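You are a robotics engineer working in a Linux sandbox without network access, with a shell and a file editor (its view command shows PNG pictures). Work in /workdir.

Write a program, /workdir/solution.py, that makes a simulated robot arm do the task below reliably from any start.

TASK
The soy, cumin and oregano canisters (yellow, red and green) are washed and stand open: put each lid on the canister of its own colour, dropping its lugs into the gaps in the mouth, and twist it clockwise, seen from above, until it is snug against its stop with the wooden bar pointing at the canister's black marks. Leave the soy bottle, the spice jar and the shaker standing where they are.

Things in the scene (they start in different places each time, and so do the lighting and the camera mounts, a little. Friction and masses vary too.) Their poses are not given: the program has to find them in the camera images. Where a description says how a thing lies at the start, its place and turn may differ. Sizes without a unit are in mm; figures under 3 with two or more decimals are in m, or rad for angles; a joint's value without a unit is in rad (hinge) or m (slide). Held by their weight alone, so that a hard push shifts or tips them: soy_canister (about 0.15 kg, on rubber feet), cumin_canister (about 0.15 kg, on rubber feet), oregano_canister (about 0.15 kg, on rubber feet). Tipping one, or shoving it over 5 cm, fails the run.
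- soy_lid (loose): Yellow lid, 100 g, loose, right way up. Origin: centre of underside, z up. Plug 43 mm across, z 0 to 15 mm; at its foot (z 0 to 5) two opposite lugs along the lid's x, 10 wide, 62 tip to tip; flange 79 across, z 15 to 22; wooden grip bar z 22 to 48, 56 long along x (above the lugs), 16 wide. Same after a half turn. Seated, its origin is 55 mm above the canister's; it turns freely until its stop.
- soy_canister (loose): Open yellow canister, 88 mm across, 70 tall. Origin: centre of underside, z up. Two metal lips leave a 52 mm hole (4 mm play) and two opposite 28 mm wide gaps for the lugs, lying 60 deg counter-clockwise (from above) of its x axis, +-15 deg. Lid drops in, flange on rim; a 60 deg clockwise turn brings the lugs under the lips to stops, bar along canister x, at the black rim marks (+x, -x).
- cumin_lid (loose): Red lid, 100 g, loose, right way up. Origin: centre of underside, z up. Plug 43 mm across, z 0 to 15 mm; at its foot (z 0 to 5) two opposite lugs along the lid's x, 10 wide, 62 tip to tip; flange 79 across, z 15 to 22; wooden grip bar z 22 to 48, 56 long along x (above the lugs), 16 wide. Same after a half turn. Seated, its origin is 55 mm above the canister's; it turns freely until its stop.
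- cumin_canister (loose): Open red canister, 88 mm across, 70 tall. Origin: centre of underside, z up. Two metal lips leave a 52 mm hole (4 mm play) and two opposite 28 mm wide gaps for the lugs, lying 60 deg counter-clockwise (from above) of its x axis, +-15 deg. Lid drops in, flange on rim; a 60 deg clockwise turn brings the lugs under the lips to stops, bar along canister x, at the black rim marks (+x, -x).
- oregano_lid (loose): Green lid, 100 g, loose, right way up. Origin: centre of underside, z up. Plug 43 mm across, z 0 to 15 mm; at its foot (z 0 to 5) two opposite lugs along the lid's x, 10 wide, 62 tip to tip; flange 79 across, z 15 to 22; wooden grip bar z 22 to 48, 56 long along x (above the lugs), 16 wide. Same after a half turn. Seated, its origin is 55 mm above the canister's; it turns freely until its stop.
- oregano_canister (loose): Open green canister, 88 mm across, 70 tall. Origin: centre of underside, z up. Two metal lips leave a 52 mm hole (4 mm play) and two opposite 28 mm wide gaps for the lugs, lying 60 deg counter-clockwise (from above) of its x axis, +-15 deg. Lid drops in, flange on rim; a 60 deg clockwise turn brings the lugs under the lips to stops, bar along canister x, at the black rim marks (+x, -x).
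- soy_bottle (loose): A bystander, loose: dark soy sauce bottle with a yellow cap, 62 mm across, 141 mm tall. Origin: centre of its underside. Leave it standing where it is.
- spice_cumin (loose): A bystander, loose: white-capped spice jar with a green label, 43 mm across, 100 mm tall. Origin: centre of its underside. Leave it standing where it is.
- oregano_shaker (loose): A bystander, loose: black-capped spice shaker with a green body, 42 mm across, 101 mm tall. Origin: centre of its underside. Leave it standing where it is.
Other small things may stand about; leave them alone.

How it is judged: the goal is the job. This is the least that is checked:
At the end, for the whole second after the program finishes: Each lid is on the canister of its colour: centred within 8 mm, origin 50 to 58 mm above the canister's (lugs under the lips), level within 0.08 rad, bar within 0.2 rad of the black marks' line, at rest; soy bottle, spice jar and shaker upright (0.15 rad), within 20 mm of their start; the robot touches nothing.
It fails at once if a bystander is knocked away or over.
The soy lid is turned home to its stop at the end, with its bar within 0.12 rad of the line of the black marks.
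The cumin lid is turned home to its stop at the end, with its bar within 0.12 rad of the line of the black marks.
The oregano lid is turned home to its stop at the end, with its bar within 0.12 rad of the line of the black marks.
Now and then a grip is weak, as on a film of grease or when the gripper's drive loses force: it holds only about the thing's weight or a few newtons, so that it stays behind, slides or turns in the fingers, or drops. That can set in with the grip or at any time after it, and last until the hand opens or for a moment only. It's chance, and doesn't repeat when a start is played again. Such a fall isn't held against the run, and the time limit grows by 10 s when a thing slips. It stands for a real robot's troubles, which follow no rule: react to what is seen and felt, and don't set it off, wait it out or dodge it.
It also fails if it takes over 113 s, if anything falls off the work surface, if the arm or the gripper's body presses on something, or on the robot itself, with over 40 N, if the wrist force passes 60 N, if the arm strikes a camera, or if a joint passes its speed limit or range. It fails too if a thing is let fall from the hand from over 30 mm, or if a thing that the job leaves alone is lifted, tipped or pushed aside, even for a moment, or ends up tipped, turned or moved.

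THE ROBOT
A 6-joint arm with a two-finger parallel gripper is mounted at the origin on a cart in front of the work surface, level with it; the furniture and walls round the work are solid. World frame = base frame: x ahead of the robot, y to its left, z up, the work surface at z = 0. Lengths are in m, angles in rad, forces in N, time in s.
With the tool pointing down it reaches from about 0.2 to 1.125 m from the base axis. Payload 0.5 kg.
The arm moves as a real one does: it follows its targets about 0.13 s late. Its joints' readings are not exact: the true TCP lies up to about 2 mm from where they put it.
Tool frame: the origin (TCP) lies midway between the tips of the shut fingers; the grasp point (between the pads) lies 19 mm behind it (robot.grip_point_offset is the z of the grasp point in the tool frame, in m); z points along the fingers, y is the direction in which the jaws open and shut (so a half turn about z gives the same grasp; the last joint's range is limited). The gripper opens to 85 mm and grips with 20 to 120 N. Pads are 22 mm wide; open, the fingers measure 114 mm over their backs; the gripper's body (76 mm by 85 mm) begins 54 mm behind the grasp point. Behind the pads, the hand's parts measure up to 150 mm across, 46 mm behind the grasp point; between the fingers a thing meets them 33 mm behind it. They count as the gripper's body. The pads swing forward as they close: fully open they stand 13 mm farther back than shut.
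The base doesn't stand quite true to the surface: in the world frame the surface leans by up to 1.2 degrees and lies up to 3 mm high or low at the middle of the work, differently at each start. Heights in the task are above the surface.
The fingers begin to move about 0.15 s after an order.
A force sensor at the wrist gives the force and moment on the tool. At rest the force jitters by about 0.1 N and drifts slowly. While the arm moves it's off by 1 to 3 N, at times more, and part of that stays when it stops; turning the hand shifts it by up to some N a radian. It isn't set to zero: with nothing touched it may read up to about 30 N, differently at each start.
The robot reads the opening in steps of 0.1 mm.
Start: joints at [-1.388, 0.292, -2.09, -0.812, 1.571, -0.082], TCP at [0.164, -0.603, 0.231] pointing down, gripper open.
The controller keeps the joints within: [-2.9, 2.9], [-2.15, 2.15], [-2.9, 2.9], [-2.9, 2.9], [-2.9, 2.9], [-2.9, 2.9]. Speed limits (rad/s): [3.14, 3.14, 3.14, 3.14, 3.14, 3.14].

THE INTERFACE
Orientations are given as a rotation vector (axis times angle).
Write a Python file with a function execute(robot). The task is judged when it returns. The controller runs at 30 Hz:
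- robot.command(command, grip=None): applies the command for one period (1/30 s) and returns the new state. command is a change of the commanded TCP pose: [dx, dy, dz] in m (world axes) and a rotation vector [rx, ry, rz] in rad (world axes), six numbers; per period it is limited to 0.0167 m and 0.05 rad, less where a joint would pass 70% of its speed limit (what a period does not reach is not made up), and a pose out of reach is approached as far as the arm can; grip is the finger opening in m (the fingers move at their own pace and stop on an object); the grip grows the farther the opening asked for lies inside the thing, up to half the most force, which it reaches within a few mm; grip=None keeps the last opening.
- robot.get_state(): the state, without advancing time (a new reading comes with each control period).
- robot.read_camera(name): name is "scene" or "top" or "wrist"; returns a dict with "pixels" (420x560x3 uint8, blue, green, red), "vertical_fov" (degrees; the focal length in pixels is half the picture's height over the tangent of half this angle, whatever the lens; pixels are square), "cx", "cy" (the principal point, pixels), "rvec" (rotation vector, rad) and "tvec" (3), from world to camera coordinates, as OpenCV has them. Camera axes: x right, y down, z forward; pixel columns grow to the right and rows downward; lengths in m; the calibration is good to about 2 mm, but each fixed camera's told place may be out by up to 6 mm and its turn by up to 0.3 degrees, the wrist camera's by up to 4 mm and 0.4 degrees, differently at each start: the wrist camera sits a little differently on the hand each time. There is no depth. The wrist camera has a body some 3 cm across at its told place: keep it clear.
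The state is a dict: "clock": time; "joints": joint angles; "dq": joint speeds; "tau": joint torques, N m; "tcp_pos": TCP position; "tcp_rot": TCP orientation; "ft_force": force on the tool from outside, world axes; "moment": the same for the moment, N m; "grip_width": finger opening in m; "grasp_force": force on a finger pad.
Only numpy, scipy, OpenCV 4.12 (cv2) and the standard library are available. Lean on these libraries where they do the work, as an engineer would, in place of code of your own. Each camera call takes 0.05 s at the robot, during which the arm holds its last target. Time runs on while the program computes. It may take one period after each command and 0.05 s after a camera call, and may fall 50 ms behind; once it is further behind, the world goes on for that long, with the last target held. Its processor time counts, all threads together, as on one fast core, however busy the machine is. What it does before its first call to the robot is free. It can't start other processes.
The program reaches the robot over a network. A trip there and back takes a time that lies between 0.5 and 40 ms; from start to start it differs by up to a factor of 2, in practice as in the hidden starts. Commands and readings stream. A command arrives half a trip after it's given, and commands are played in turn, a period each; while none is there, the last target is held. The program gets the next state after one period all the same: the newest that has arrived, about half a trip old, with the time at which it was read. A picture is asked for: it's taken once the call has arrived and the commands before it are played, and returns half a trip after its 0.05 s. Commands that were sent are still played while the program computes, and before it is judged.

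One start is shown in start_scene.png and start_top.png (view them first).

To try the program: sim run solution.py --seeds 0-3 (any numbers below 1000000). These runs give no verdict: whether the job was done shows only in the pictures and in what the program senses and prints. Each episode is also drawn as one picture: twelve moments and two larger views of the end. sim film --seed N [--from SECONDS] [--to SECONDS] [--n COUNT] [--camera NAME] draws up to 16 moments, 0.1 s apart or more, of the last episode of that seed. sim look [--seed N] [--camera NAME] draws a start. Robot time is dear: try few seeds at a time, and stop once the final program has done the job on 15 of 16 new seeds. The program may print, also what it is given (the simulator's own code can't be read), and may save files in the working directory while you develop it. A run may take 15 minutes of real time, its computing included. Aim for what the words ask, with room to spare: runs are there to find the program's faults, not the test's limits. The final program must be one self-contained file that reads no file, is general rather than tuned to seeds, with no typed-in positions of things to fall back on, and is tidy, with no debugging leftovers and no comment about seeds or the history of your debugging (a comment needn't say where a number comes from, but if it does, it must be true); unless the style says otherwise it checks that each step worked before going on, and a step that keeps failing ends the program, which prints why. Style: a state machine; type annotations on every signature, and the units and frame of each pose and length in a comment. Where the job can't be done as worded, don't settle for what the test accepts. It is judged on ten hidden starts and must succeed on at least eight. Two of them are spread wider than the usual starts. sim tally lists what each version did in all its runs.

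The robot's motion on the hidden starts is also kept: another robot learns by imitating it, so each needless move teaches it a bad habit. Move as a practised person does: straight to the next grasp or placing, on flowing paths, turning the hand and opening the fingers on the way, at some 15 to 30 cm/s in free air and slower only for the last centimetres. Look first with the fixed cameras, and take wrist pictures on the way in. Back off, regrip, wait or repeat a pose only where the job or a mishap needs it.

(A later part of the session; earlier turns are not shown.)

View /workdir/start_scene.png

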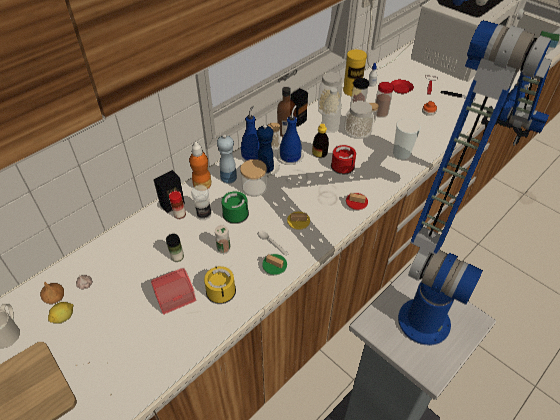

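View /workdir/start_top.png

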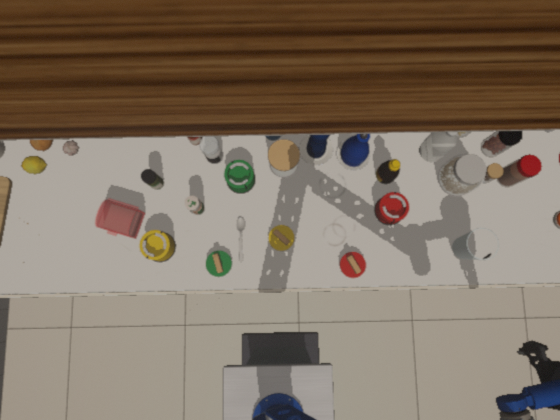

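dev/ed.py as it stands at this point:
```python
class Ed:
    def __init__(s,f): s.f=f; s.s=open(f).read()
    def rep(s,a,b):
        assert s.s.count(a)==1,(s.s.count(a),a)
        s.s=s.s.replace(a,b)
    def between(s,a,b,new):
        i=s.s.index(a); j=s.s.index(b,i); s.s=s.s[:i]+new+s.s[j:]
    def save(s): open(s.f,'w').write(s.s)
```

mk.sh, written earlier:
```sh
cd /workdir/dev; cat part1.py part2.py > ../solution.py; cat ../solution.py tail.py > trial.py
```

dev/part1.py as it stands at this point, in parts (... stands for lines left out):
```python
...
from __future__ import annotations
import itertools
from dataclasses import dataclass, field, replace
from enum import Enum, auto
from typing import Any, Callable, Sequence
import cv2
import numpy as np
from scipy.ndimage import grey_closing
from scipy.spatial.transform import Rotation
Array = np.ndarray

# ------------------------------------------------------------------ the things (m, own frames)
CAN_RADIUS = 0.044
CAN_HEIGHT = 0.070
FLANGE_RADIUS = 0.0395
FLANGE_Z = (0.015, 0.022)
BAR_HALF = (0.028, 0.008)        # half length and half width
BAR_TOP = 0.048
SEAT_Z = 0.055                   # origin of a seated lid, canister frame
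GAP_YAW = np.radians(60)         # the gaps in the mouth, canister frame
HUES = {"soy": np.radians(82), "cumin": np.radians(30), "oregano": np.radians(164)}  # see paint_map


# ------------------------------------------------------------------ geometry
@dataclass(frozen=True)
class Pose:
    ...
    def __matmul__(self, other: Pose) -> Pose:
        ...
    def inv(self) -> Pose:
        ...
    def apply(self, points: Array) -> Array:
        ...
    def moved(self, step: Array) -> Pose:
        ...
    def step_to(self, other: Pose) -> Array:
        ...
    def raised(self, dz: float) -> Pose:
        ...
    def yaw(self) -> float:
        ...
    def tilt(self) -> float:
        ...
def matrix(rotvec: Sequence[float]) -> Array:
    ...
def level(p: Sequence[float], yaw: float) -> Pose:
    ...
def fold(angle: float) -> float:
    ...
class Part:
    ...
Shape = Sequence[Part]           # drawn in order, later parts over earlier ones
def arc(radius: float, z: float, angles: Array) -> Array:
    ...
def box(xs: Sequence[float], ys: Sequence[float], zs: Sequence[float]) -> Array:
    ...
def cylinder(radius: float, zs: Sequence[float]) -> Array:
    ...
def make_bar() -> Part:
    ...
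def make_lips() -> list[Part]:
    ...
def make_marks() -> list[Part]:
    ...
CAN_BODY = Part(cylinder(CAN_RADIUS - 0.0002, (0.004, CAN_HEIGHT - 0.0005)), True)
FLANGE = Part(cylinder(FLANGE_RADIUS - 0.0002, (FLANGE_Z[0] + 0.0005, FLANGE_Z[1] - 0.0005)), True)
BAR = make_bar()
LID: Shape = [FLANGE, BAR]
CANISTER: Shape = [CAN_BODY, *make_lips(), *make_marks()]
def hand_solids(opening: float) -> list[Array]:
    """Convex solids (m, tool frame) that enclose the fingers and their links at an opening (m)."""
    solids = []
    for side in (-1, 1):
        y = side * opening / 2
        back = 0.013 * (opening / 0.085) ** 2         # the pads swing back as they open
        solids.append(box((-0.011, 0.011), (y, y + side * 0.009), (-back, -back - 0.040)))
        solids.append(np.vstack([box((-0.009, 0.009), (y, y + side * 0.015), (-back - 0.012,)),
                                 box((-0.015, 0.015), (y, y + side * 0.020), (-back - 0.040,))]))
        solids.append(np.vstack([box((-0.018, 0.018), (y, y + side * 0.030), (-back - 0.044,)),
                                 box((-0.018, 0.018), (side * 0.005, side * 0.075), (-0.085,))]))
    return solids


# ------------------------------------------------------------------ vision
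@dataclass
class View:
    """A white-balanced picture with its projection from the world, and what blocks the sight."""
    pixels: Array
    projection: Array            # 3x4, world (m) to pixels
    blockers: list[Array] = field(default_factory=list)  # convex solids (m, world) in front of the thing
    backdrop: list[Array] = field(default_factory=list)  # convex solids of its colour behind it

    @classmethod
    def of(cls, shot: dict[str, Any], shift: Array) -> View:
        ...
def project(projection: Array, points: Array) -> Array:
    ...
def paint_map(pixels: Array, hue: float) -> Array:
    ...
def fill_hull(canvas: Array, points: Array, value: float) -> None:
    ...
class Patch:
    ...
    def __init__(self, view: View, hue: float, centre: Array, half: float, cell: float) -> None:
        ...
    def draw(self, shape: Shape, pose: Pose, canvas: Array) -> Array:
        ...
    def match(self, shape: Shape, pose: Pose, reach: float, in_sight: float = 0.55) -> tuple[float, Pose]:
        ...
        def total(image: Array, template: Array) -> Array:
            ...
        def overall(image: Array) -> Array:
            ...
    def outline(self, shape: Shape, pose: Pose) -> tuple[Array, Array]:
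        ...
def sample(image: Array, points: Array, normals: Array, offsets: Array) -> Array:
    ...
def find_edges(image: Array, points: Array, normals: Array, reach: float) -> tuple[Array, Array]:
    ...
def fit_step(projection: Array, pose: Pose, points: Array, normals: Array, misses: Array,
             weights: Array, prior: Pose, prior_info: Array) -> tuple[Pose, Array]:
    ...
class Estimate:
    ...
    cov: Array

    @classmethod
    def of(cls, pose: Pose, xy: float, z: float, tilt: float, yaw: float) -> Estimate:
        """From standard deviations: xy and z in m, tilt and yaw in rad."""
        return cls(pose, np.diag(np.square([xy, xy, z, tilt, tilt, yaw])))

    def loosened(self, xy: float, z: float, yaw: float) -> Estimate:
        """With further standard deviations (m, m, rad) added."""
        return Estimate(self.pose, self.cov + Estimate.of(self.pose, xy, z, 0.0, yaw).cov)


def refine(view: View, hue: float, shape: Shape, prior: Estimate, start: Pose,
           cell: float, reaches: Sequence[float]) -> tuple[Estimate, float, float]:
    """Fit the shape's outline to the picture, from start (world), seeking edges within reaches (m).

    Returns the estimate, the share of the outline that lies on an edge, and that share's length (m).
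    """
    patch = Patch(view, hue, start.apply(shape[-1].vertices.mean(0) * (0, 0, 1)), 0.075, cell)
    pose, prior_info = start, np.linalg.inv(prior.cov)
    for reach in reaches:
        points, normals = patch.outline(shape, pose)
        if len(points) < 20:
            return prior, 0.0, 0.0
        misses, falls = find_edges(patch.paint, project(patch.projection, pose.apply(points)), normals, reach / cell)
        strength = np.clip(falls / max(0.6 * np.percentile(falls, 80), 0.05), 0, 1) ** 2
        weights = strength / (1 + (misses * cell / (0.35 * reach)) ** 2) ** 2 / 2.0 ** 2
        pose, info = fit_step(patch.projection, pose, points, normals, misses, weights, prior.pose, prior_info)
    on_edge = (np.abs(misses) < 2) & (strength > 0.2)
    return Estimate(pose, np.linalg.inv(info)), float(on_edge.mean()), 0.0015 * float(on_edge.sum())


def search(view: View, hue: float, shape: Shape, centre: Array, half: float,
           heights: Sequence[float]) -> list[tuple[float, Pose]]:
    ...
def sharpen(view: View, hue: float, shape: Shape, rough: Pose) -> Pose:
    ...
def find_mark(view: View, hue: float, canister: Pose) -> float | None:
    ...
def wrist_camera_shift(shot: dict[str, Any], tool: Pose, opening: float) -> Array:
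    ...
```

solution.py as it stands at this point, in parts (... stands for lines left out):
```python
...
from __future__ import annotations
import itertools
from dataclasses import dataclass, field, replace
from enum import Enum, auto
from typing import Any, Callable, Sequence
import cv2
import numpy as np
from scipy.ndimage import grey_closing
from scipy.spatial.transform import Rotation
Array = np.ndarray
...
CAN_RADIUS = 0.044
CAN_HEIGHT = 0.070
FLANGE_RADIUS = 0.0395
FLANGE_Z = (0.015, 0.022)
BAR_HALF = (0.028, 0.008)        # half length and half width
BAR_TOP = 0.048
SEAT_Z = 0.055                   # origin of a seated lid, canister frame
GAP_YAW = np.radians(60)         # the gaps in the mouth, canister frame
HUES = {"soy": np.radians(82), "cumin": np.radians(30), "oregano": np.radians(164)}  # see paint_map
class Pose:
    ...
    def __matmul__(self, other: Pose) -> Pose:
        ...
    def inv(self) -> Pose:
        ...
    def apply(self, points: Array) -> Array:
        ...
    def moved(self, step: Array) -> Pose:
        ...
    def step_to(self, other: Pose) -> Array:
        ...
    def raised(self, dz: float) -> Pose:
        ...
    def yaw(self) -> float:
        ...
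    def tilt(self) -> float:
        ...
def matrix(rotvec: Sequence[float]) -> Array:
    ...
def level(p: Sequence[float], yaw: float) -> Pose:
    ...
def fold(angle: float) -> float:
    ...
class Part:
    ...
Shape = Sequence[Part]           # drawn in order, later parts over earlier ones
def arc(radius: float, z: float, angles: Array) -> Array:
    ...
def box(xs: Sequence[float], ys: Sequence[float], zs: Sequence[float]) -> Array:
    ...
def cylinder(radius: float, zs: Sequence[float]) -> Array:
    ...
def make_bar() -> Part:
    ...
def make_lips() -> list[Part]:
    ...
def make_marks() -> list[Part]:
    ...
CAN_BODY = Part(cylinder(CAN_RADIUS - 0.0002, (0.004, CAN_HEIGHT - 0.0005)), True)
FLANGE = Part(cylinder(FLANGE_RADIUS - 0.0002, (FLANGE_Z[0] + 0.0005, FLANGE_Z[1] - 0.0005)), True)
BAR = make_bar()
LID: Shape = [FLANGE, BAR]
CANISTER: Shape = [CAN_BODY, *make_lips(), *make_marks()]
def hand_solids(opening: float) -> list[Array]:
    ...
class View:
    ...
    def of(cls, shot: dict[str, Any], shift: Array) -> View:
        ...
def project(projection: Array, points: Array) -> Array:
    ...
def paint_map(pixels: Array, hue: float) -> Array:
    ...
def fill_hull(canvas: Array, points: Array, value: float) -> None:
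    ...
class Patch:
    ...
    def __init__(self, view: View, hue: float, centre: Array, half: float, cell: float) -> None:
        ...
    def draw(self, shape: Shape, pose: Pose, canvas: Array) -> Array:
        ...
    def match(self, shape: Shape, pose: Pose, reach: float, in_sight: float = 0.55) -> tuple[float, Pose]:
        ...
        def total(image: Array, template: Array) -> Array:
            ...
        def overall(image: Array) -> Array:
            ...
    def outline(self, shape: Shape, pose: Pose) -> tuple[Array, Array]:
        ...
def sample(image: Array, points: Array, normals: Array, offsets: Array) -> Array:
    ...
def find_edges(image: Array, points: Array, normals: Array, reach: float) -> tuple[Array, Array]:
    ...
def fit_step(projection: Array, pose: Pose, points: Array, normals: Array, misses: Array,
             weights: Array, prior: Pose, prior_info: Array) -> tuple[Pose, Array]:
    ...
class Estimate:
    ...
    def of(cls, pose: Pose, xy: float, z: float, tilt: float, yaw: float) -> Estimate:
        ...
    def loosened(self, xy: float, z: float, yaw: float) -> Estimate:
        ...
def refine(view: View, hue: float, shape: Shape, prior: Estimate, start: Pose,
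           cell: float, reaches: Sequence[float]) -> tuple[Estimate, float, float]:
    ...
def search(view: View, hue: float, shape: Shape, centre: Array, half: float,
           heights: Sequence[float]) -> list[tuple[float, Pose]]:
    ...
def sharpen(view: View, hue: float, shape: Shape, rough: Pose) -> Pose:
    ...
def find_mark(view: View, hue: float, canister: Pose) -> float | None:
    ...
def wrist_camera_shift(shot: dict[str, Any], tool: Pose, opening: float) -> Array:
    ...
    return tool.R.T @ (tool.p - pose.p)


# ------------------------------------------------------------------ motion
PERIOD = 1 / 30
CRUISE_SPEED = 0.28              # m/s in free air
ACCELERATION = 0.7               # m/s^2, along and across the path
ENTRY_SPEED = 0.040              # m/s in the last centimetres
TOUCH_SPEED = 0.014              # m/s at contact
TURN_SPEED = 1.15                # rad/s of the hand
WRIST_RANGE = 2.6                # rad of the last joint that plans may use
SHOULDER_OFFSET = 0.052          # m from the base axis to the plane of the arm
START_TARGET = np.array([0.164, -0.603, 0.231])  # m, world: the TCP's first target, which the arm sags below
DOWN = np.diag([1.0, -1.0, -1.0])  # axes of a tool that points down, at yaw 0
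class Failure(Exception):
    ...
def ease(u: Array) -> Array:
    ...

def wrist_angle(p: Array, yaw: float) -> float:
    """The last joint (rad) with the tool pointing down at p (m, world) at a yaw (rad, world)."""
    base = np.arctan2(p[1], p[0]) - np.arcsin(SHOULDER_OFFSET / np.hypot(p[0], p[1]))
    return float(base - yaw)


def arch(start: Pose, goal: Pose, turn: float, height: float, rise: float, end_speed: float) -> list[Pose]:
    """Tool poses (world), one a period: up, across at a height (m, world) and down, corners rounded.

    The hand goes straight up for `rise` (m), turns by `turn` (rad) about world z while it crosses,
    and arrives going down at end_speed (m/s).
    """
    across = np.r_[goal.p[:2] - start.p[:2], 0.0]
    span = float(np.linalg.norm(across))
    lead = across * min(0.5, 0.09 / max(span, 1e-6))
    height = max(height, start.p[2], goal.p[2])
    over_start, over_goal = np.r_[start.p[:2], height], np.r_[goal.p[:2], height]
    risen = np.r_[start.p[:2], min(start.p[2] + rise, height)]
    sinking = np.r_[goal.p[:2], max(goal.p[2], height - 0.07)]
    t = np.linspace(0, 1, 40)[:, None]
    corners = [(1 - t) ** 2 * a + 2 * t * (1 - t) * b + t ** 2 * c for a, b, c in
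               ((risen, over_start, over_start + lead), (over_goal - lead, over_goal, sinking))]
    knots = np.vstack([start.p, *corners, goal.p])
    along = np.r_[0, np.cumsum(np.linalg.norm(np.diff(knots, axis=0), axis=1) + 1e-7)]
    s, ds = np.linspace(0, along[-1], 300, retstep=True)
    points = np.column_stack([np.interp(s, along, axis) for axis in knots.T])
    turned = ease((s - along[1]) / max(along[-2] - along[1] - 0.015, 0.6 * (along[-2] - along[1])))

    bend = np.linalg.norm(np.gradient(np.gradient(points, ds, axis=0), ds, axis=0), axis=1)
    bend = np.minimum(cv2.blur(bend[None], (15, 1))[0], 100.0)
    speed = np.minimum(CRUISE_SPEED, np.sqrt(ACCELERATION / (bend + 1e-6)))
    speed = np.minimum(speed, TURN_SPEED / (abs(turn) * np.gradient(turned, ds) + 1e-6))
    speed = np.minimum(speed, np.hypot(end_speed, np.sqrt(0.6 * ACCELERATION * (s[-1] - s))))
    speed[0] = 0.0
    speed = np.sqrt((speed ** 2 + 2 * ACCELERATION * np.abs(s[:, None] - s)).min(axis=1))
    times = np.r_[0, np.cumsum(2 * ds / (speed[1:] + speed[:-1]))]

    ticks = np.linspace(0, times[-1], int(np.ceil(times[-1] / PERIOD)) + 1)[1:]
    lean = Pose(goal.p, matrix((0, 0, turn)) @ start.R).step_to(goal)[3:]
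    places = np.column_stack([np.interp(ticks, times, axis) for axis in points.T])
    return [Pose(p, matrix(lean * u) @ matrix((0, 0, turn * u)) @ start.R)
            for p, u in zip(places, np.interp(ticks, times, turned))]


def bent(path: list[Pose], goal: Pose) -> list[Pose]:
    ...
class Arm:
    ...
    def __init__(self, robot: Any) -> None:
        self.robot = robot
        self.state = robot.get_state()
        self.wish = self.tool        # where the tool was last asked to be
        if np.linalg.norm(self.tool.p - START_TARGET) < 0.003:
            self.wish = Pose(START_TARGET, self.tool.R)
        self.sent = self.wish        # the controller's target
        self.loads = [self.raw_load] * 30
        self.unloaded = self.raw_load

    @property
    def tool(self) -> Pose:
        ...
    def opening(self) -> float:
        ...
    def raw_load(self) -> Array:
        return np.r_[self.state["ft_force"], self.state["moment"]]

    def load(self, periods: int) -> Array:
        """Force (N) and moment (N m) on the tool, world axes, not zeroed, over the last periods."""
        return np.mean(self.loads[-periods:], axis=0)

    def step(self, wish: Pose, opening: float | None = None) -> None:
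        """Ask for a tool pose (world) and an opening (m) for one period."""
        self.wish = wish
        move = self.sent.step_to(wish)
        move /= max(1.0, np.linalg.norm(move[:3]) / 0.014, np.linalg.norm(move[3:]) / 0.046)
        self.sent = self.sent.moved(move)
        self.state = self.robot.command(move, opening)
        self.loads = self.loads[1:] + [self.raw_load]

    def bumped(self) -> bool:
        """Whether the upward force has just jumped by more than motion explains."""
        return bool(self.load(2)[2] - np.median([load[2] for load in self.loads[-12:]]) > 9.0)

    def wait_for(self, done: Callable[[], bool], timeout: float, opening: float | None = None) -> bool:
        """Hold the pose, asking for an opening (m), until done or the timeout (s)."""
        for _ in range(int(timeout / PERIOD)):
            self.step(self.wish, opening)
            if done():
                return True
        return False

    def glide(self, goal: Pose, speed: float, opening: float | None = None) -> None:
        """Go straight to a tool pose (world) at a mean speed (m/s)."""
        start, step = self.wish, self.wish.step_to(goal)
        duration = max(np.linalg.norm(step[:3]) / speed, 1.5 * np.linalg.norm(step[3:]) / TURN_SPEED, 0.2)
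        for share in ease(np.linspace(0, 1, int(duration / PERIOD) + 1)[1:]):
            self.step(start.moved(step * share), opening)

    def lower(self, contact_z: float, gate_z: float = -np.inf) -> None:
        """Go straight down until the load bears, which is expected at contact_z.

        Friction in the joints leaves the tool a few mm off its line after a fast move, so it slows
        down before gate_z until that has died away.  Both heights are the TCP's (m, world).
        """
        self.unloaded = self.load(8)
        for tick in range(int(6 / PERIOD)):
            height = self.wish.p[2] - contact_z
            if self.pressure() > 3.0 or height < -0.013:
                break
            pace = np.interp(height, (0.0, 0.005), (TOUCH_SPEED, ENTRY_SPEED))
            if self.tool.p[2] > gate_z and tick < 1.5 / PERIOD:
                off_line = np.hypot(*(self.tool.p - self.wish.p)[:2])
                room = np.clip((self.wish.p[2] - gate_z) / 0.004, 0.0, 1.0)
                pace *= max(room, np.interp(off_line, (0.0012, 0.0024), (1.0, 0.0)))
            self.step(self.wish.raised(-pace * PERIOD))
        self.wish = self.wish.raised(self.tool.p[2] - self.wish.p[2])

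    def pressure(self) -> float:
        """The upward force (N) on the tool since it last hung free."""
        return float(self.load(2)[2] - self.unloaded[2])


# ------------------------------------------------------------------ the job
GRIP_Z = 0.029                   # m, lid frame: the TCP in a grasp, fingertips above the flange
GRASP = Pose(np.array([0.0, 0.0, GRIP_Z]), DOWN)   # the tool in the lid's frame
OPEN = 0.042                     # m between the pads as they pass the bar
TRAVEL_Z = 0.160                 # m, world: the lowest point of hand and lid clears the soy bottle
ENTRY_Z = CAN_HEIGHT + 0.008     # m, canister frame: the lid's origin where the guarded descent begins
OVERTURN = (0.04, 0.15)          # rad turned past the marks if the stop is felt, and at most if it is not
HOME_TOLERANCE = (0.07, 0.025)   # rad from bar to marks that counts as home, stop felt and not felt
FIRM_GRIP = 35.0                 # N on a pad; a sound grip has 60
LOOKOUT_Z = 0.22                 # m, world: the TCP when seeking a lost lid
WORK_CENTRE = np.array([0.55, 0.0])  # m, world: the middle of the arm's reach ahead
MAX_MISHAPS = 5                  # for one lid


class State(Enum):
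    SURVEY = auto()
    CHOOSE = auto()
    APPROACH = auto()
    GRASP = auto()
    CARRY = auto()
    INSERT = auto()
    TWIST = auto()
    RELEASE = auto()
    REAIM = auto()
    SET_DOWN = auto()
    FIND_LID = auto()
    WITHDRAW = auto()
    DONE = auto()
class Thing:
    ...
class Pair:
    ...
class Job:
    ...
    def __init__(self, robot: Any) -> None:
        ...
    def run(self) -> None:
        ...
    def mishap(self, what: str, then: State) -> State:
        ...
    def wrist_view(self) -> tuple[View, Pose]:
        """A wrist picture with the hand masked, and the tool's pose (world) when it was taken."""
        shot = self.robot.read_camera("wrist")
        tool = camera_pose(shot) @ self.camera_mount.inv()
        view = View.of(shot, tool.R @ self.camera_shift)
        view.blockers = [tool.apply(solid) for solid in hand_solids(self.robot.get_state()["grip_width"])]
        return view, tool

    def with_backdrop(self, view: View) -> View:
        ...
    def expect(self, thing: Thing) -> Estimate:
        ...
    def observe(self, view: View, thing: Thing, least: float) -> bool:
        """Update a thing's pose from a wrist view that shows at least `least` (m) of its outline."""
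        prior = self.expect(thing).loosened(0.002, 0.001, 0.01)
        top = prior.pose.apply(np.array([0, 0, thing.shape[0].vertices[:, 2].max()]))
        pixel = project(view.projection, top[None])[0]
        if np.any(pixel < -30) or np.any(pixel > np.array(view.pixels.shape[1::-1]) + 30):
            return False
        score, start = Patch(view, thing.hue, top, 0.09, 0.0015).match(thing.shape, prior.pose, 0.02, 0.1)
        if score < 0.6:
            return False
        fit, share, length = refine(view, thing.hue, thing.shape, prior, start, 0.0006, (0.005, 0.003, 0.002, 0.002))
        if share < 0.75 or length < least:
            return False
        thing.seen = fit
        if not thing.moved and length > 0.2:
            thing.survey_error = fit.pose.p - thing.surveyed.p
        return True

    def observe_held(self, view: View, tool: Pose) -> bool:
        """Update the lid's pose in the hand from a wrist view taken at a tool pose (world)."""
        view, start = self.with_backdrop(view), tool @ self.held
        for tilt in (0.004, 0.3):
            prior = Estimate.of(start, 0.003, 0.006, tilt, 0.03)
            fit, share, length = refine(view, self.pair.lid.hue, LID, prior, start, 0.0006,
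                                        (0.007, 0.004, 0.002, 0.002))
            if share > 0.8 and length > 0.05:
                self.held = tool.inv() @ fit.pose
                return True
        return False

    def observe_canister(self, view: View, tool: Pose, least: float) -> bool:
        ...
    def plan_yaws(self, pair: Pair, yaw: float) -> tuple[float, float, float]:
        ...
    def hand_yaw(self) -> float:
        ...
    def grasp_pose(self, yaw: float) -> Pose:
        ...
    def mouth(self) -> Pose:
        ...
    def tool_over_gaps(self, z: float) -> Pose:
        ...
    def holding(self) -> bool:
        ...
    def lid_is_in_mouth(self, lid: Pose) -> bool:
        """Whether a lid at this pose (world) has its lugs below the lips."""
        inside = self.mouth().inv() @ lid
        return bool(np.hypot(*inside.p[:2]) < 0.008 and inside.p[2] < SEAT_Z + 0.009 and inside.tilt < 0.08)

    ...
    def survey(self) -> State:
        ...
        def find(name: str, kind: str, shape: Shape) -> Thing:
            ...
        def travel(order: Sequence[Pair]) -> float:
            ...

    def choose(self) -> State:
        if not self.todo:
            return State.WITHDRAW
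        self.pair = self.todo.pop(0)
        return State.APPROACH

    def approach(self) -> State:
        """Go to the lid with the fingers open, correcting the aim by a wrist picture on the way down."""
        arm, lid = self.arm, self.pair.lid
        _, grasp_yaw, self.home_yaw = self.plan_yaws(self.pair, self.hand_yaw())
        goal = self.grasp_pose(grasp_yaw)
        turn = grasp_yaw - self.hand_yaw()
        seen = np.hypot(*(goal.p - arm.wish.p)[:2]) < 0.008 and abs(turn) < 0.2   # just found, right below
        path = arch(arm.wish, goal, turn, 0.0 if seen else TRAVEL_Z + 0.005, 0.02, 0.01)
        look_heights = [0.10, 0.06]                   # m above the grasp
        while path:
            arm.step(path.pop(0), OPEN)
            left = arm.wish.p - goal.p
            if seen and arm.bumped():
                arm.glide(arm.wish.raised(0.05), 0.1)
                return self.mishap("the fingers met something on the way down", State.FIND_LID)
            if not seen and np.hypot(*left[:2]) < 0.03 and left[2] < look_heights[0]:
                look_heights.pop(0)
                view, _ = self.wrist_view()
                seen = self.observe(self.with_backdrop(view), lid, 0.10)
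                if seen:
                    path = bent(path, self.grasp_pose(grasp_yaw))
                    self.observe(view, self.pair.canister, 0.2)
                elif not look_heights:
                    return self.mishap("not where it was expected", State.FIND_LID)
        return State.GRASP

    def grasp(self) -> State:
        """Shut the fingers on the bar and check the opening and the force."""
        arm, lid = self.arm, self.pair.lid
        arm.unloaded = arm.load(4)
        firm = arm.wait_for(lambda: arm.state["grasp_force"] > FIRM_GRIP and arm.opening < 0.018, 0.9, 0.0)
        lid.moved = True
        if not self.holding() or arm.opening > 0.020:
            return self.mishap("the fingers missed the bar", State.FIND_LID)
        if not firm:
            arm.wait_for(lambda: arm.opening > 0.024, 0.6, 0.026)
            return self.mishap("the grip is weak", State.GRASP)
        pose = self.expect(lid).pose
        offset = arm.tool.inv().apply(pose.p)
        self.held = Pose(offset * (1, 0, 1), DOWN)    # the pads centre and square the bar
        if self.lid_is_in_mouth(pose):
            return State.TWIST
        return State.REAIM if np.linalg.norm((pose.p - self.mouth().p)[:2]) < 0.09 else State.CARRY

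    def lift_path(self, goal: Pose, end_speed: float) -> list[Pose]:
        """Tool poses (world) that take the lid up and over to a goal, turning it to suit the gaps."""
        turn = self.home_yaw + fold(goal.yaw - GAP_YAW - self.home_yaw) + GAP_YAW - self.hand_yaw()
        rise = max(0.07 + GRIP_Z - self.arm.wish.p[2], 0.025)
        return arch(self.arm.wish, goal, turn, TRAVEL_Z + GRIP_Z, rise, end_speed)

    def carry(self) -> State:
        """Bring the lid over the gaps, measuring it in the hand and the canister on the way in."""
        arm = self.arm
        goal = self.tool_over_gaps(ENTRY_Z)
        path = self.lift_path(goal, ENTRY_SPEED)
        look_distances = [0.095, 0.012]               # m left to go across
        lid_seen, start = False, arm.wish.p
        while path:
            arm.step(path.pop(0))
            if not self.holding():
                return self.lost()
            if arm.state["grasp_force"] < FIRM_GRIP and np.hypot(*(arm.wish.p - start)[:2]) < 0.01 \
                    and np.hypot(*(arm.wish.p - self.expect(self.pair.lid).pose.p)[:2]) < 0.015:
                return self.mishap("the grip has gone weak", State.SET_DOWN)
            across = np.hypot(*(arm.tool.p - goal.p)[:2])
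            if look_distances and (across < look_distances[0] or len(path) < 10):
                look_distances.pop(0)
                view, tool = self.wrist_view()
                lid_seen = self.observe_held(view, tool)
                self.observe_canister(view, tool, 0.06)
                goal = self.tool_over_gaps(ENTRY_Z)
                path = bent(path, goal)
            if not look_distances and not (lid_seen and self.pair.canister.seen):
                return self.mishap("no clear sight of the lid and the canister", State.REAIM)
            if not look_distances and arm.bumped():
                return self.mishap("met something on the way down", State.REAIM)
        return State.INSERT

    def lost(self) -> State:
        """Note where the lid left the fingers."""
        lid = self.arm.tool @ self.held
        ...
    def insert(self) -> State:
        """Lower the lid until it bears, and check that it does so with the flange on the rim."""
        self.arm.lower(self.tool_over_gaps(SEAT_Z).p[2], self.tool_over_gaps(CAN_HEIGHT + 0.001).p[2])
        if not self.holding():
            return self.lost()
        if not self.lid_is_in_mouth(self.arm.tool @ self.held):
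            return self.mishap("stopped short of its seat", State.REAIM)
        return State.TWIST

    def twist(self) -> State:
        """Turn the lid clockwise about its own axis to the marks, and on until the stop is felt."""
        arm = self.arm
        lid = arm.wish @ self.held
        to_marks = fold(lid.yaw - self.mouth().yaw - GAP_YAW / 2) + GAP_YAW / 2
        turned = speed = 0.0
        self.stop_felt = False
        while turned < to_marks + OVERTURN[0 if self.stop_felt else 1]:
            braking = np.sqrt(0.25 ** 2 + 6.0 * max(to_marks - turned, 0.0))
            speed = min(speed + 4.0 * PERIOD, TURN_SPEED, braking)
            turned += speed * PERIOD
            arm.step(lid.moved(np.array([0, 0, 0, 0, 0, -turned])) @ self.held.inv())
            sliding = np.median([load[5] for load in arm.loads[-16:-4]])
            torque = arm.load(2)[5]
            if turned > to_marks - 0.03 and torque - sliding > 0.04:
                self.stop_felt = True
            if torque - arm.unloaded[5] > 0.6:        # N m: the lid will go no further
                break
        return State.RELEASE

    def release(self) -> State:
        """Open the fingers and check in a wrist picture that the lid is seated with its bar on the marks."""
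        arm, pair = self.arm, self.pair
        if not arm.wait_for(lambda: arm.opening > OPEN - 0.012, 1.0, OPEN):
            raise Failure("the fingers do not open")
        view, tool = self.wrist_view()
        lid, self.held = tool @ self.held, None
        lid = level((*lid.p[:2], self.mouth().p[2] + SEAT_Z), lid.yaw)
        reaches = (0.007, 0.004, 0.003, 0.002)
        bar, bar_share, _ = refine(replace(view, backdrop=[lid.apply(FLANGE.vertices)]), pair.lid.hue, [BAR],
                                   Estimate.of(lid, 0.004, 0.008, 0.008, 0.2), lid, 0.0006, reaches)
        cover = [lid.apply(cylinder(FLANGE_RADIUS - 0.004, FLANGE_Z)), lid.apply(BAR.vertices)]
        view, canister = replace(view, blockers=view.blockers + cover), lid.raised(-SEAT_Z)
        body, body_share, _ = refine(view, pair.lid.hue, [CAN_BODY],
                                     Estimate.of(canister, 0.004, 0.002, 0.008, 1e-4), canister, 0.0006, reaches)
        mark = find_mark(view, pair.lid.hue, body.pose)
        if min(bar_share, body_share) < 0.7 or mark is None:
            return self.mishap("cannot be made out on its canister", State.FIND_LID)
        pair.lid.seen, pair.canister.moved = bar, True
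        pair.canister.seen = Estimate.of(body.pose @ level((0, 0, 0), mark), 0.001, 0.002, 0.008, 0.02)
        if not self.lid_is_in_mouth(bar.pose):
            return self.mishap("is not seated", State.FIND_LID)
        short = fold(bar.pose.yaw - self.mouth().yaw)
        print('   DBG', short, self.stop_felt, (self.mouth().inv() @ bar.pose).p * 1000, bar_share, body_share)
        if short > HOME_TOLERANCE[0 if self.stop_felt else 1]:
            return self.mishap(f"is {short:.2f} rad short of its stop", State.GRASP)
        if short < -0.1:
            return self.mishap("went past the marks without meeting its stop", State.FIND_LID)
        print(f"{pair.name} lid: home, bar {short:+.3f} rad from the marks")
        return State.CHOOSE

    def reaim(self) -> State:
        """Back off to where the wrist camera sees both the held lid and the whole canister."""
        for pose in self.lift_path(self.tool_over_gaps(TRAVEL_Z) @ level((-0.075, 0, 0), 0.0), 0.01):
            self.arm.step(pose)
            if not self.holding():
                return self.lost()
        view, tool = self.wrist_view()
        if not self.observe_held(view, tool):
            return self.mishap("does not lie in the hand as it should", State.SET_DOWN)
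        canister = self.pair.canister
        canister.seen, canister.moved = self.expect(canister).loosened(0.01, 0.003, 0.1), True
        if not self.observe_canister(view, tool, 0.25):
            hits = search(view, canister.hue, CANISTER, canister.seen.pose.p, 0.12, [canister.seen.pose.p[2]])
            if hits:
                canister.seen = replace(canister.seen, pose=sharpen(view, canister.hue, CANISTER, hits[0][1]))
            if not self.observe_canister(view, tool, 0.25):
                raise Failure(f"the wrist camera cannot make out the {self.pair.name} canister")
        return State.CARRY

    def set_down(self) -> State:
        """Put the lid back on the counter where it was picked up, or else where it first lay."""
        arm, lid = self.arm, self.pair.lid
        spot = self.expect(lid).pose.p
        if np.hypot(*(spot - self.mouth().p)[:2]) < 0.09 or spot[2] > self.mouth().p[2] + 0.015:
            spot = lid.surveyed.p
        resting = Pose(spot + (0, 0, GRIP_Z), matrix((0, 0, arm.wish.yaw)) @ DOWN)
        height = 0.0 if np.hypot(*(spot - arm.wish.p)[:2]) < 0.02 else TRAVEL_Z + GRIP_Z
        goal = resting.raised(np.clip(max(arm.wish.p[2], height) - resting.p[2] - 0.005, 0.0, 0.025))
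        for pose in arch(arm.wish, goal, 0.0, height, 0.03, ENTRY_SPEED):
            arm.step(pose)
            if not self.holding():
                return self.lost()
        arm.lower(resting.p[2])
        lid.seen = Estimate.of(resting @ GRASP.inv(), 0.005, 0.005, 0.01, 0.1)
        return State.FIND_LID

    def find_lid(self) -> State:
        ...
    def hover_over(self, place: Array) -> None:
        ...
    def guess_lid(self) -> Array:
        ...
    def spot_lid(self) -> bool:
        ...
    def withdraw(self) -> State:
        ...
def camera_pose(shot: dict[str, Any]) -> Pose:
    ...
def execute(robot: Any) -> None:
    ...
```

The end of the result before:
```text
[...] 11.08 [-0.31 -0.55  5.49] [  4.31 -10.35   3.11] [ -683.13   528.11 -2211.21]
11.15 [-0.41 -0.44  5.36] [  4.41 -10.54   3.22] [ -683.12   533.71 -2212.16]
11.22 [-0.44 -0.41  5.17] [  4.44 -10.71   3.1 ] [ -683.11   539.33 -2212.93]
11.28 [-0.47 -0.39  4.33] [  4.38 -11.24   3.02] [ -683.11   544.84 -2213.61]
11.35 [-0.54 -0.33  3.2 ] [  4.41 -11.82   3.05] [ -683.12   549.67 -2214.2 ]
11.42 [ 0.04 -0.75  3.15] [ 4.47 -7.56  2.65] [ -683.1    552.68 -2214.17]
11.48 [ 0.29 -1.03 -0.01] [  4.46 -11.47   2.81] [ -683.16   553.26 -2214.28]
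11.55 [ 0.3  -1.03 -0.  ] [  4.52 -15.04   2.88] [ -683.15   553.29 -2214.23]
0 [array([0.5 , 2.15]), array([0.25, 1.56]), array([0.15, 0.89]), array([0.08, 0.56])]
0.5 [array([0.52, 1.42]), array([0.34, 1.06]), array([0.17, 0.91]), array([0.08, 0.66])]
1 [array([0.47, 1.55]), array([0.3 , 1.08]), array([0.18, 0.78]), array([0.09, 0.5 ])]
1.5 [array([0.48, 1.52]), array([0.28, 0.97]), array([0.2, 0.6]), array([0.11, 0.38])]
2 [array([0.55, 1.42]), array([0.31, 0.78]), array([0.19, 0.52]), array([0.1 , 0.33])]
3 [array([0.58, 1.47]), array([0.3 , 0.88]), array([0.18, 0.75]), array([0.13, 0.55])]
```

```bash
cd /workdir/dev; python3 - <<'E'
from ed import Ed
e=Ed('part1.py')
e.rep('''  # convex solids of its colour behind it
''','''  # convex solids of its colour behind it
    blur: Array = field(default_factory=lambda: np.zeros(3))  # m, world: doubt in the place of a moving camera
''')
e.rep("(strength > 0.2)","(strength > 0.06)")
e.rep('''    def loosened(self, xy: float, z: float, yaw: float) -> Estimate:
''','''    def smeared(self, blur: Array) -> Estimate:
        """With the doubt that a camera's blur (m, parent's axes) brings: mostly along it."""
        along, across = np.r_[blur, 0, 0, 0], 0.5 * np.linalg.norm(blur) * np.array([1, 1, 1, 0, 0, 10])
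        return Estimate(self.pose, self.cov + np.outer(along, along) + np.diag(across ** 2))

    def loosened(self, xy: float, z: float, yaw: float) -> Estimate:
''')
e.save()
e=Ed('part2.py')
e.rep("ENTRY_SPEED = 0.040 ","ENTRY_SPEED = 0.045 ")
e.rep('''rise: float, end_speed: float) -> list[Pose]:''','''rise: float, end_speed: float,
         creep: float = 0.0) -> list[Pose]:''')
e.rep('''    and arrives going down at end_speed (m/s).
''','''    covers the last `creep` (m) at CREEP_SPEED at most, and arrives going down at end_speed (m/s).
''')
e.rep('''    speed[0] = 0.0
''','''    speed = np.where(s > s[-1] - creep, np.minimum(speed, CREEP_SPEED), speed)
    speed[0] = 0.0
''')
e.rep("ENTRY_SPEED = 0.045 ","CREEP_SPEED = 0.070              # m/s as the fingers come down round the bar\nENTRY_SPEED = 0.045 ")
e.rep("# m/s in the last centimetres","# m/s as the lid comes down on the canister")
e.between("    def step(self","    def bumped",'''    def step(self, wish: Pose, opening: float | None = None, stiff: bool = False) -> None:
        """Ask for a tool pose (world) and an opening (m) for one period.

        The joints stick over a few mm; stiff leans against the tool's level error to free them.
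        """
        self.wish, target = wish, wish
        if stiff:
            target = Pose(wish.p + np.clip(1.5 * (wish.p - self.tool.p), -0.003, 0.003) * (1, 1, 0), wish.R)
        move = self.sent.step_to(target)
        move /= max(1.0, np.linalg.norm(move[:3]) / 0.014, np.linalg.norm(move[3:]) / 0.046)
        self.sent = self.sent.moved(move)
        before, self.state = self.state, self.robot.command(move, opening)
        elapsed = self.state["clock"] - before["clock"]
        if elapsed > 0.01:
            self.velocity = (np.array(self.state["tcp_pos"]) - before["tcp_pos"]) / elapsed
        self.loads = self.loads[1:] + [self.raw_load]

''')
e.rep("        self.unloaded = self.raw_load\n","        self.unloaded = self.raw_load\n        self.velocity = np.zeros(3)  # m/s of the TCP, world\n")
e.rep("self.step(self.wish, opening)","self.step(self.wish, opening, stiff=True)")
e.between("    def lower(","    def pressure",'''    def lower(self, contact: Pose, gate_z: float = -np.inf) -> None:
        """Go down on the line through a tool pose (world) until the load bears, which is expected there.

        Friction in the joints leaves the tool a few mm off its line after a fast move, so it slows
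        down above gate_z (m, world) for as long as that lasts.
        """
        self.unloaded = self.load(8)
        start, aside = self.wish, self.wish.step_to(contact) * (1, 1, 0, 1, 1, 1)
        z = start.p[2]
        for tick in range(int(6 / PERIOD)):
            if self.pressure() > (3.0 if z < gate_z or z < contact.p[2] + 0.02 else 6.0) or z < contact.p[2] - 0.014:
                break
            pace = np.interp(z - contact.p[2], (0.001, 0.007), (TOUCH_SPEED, ENTRY_SPEED))
            if self.tool.p[2] > gate_z and tick < 2 / PERIOD:
                off_line = np.hypot(*(self.tool.p - contact.p)[:2])
                pace *= max(np.clip((z - gate_z) / 0.004, 0, 1), np.interp(off_line, (0.001, 0.002), (1, 0)))
            z -= pace * PERIOD
            self.step(start.moved(aside * ease((tick + 1) / 7)).raised(z - start.p[2]), stiff=True)
        self.wish = self.wish.raised(self.tool.p[2] - z)

''')
e.rep("GRIP_Z = 0.029 ","GRIP_Z = 0.030 ")
e.rep("ENTRY_Z = CAN_HEIGHT + 0.008     # m, canister frame: the lid's origin where the guarded descent begins",
"AIM_Z = CAN_HEIGHT + 0.033       # m, canister frame: the lid's origin at the last picture before it goes in\nSHUTTER = 0.013                  # s by which a wrist picture is older than its told pose, give or take as much")
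e.rep('''        view = View.of(shot, tool.R @ self.camera_shift)
''','''        view = View.of(shot, tool.R @ self.camera_shift)
        view.blur = self.arm.velocity * SHUTTER
''')
e.rep('''        prior = self.expect(thing).loosened(0.002, 0.001, 0.01)
''','''        prior = self.expect(thing).loosened(0.002, 0.001, 0.01).smeared(view.blur)
        prior = replace(prior, pose=Pose(prior.pose.p + view.blur, prior.pose.R))
''')
e.rep('''        if share < 0.75 or length < least:
            return False
        thing.seen = fit
''','''        if share < 0.7 or length < least:
            return False
        fit = replace(fit, pose=Pose(fit.pose.p - view.blur, fit.pose.R)).smeared(view.blur)
        thing.seen = fit
''')
e.rep("if share > 0.8 and length > 0.05","if share > 0.75 and length > 0.05")
e.between("    def approach(","    def grasp(",'''    def approach(self) -> State:
        """Go to the lid with the fingers open, correcting the aim by wrist pictures on the way down."""
        arm, lid = self.arm, self.pair.lid
        _, grasp_yaw, self.home_yaw = self.plan_yaws(self.pair, self.hand_yaw())
        goal = self.grasp_pose(grasp_yaw)
        turn = grasp_yaw - self.hand_yaw()
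        seen = np.hypot(*(goal.p - arm.wish.p)[:2]) < 0.008 and abs(turn) < 0.2   # just found, right below
        look_heights = [] if seen else [0.10, 0.022]  # m above the grasp
        path = arch(arm.wish, goal, turn, 0.0 if seen else TRAVEL_Z + 0.005, 0.02, 0.02, creep=0.032)
        while path:
            arm.step(path.pop(0), OPEN, stiff=not look_heights)
            left = arm.wish.p - goal.p
            if left[2] < 0.06 and arm.bumped():
                arm.glide(arm.wish.raised(0.05), 0.1)
                return self.mishap("the fingers met something on the way down", State.FIND_LID)
            if look_heights and np.hypot(*left[:2]) < 0.03 and left[2] < look_heights[0]:
                look_heights.pop(0)
                view, _ = self.wrist_view()
                seen |= self.observe(self.with_backdrop(view), lid, 0.10)
                if look_heights:
                    self.observe(view, self.pair.canister, 0.2)
                elif not seen:
                    return self.mishap("is not where it was expected", State.FIND_LID)
                goal = self.grasp_pose(grasp_yaw)
                path = bent(path, goal)
        return State.GRASP

''')
e.rep("if left[2] < 0.06 and arm.bumped():","if left[2] < 0.06 and arm.velocity[2] < 0.005 and len(look_heights) < 2 and arm.bumped():")
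e.between("    def carry(","    def lost(",'''    def carry(self) -> State:
        """Bring the lid over the gaps, measuring it in the hand and the canister on the way in."""
        arm = self.arm
        path = self.lift_path(self.tool_over_gaps(AIM_Z), ENTRY_SPEED)
        picked_at = self.expect(self.pair.lid).pose.p
        looked, hold_known = False, True
        while path:
            arm.step(path.pop(0))
            if not self.holding():
                return self.lost()
            if arm.state["grasp_force"] < FIRM_GRIP:
                hold_known = False
                if np.hypot(*(arm.wish.p - picked_at)[:2]) < 0.01 and not looked:
                    return self.mishap("the grip has gone weak", State.SET_DOWN)
            if not path or (not looked and np.hypot(*(arm.tool.p - path[-1].p)[:2]) < 0.095):
                looked = True
                view, tool = self.wrist_view()
                hold_known |= self.observe_held(view, tool)
                self.observe_canister(view, tool, 0.06)
                if path:
                    path = bent(path, self.tool_over_gaps(AIM_Z))
        if not hold_known or self.pair.canister.seen is None:
            return self.mishap("no clear sight of the lid and the canister", State.REAIM)
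        return State.INSERT

''')
e.rep("self.arm.lower(self.tool_over_gaps(SEAT_Z).p[2], ","self.arm.lower(self.tool_over_gaps(SEAT_Z), ")
e.rep("arm.lower(resting.p[2])","arm.lower(resting)")
e.rep("SEAT_Z + 0.009","SEAT_Z + 0.0095")
e.rep("-turned])) @ self.held.inv())","-turned])) @ self.held.inv(), stiff=True)")
e.rep('''        if not arm.wait_for(lambda: arm.opening > OPEN - 0.012''','''        if arm.tool.p[2] < self.mouth().p[2] + SEAT_Z + FLANGE_Z[1] + 0.004:
            arm.glide(arm.wish.raised(0.005), 0.015)  # fingertips that rest on the flange would drag the lid
        if not arm.wait_for(lambda: arm.opening > OPEN - 0.012''')
e.between("        if min(bar_share, body_share) < 0.7 or","    def reaim(",'''        if min(bar_share, body_share) < 0.65 or mark is None:
            if not self.stop_felt:
                return self.mishap("can be neither seen nor felt at its stop", State.FIND_LID)
            print(f"{pair.name} lid: felt at its stop, though the picture is unclear")
            return State.CHOOSE
        pair.lid.seen, pair.canister.moved = bar, True
        pair.canister.seen = Estimate.of(body.pose @ level((0, 0, 0), mark), 0.001, 0.002, 0.008, 0.02)
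        inside = self.mouth().inv() @ bar.pose
        short = fold(inside.yaw)
        lug_gap = short - abs(inside.p[1]) / LUG_REACH     # rad: off centre, one lug meets its stop early
        print('   DBG', round(short,3), round(lug_gap,3), self.stop_felt, inside.p * 1000, round(bar_share,2), round(body_share,2))
        if short < -0.1 or not (self.stop_felt or self.lid_is_in_mouth(bar.pose)):
            return self.mishap("is not seated", State.FIND_LID)
        if short > 0.07 or lug_gap > 0.03:
            arm.glide(Pose(np.r_[self.mouth().p[:2], arm.wish.p[2]], arm.wish.R), 0.01)
            return self.mishap(f"is {short:.2f} rad short of its stop", State.GRASP)
        print(f"{pair.name} lid: home, bar {short:+.3f} rad from the marks")
        return State.CHOOSE

''')
e.rep("HOME_TOLERANCE = (0.07, 0.025)   # rad from bar to marks that counts as home, stop felt and not felt\n","")
e.save()
e=Ed('part1.py');e.rep("BAR_TOP = 0.048\n","BAR_TOP = 0.048\nLUG_REACH = 0.031\n");e.save()
e=Ed('tail.py');e.rep("if VERB:","if VERB or n=='insert':");e.save()
E
sh mk.sh; cd ..; for s in 19 15; do sim run dev/trial.py --seeds $s-$s | grep -v "drawn\|home, bar"; done
```

```text
seed 19: ran (31.57 s, 0.97 s of it while the program computed)
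  peaks (forces smoothed over 0.04 s; joint_speed as a share of its limit): {'wrist_N': 22.16, 'joint_speed': 0.44}
  printed:
      [7.32] insert -> TWIST  seat err [ 0.77 -0.12  1.95]
       DBG -0.006 -0.023 True [ 0.13 -0.53 56.33] 1.0 0.91
      [16.02] insert -> TWIST  seat err [ 1.26 -0.34  2.73]
       DBG -0.001 -0.006 True [ 0.35 -0.14 56.55] 1.0 0.99
    cumin lid: the grip has gone weak
      [26.79] insert -> TWIST  seat err [0.35 0.43 4.58]
       DBG -0.008 -0.027 True [ 0.46 -0.6  56.46] 1.0 0.98
    all three lids are home
      WEAK at 8.32 in insert 2.98s after grip until 8.58 insert lastF 8
      WEAK at 22.31 in carry 0.27s after grip until 23.51 find_lid lastF 18
    saved /workdir/dev/runs/922151765.pkl
1 run
seed 15: ran (29.16 s, 0.64 s of it while the program computed)
  peaks (forces smoothed over 0.04 s; joint_speed as a share of its limit): {'wrist_N': 11.68, 'joint_speed': 0.42}
  printed:
      [8.23] insert -> TWIST  seat err [0.59 0.33 4.28]
       DBG -0.005 -0.027 True [-0.06 -0.68 54.23] 1.0 0.99
      [16.30] insert -> TWIST  seat err [ 0.17 -0.19  2.83]
       DBG -0.002 -0.025 True [ 0.7  -0.72 56.27] 1.0 0.98
      [24.48] insert -> TWIST  seat err [-0.26  0.23  2.11]
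       DBG 0.006 -0.037 True [ 0.05 -1.33 52.89] 1.0 0.99
    all three lids are home
    saved /workdir/dev/runs/922159352.pkl
1 run
```

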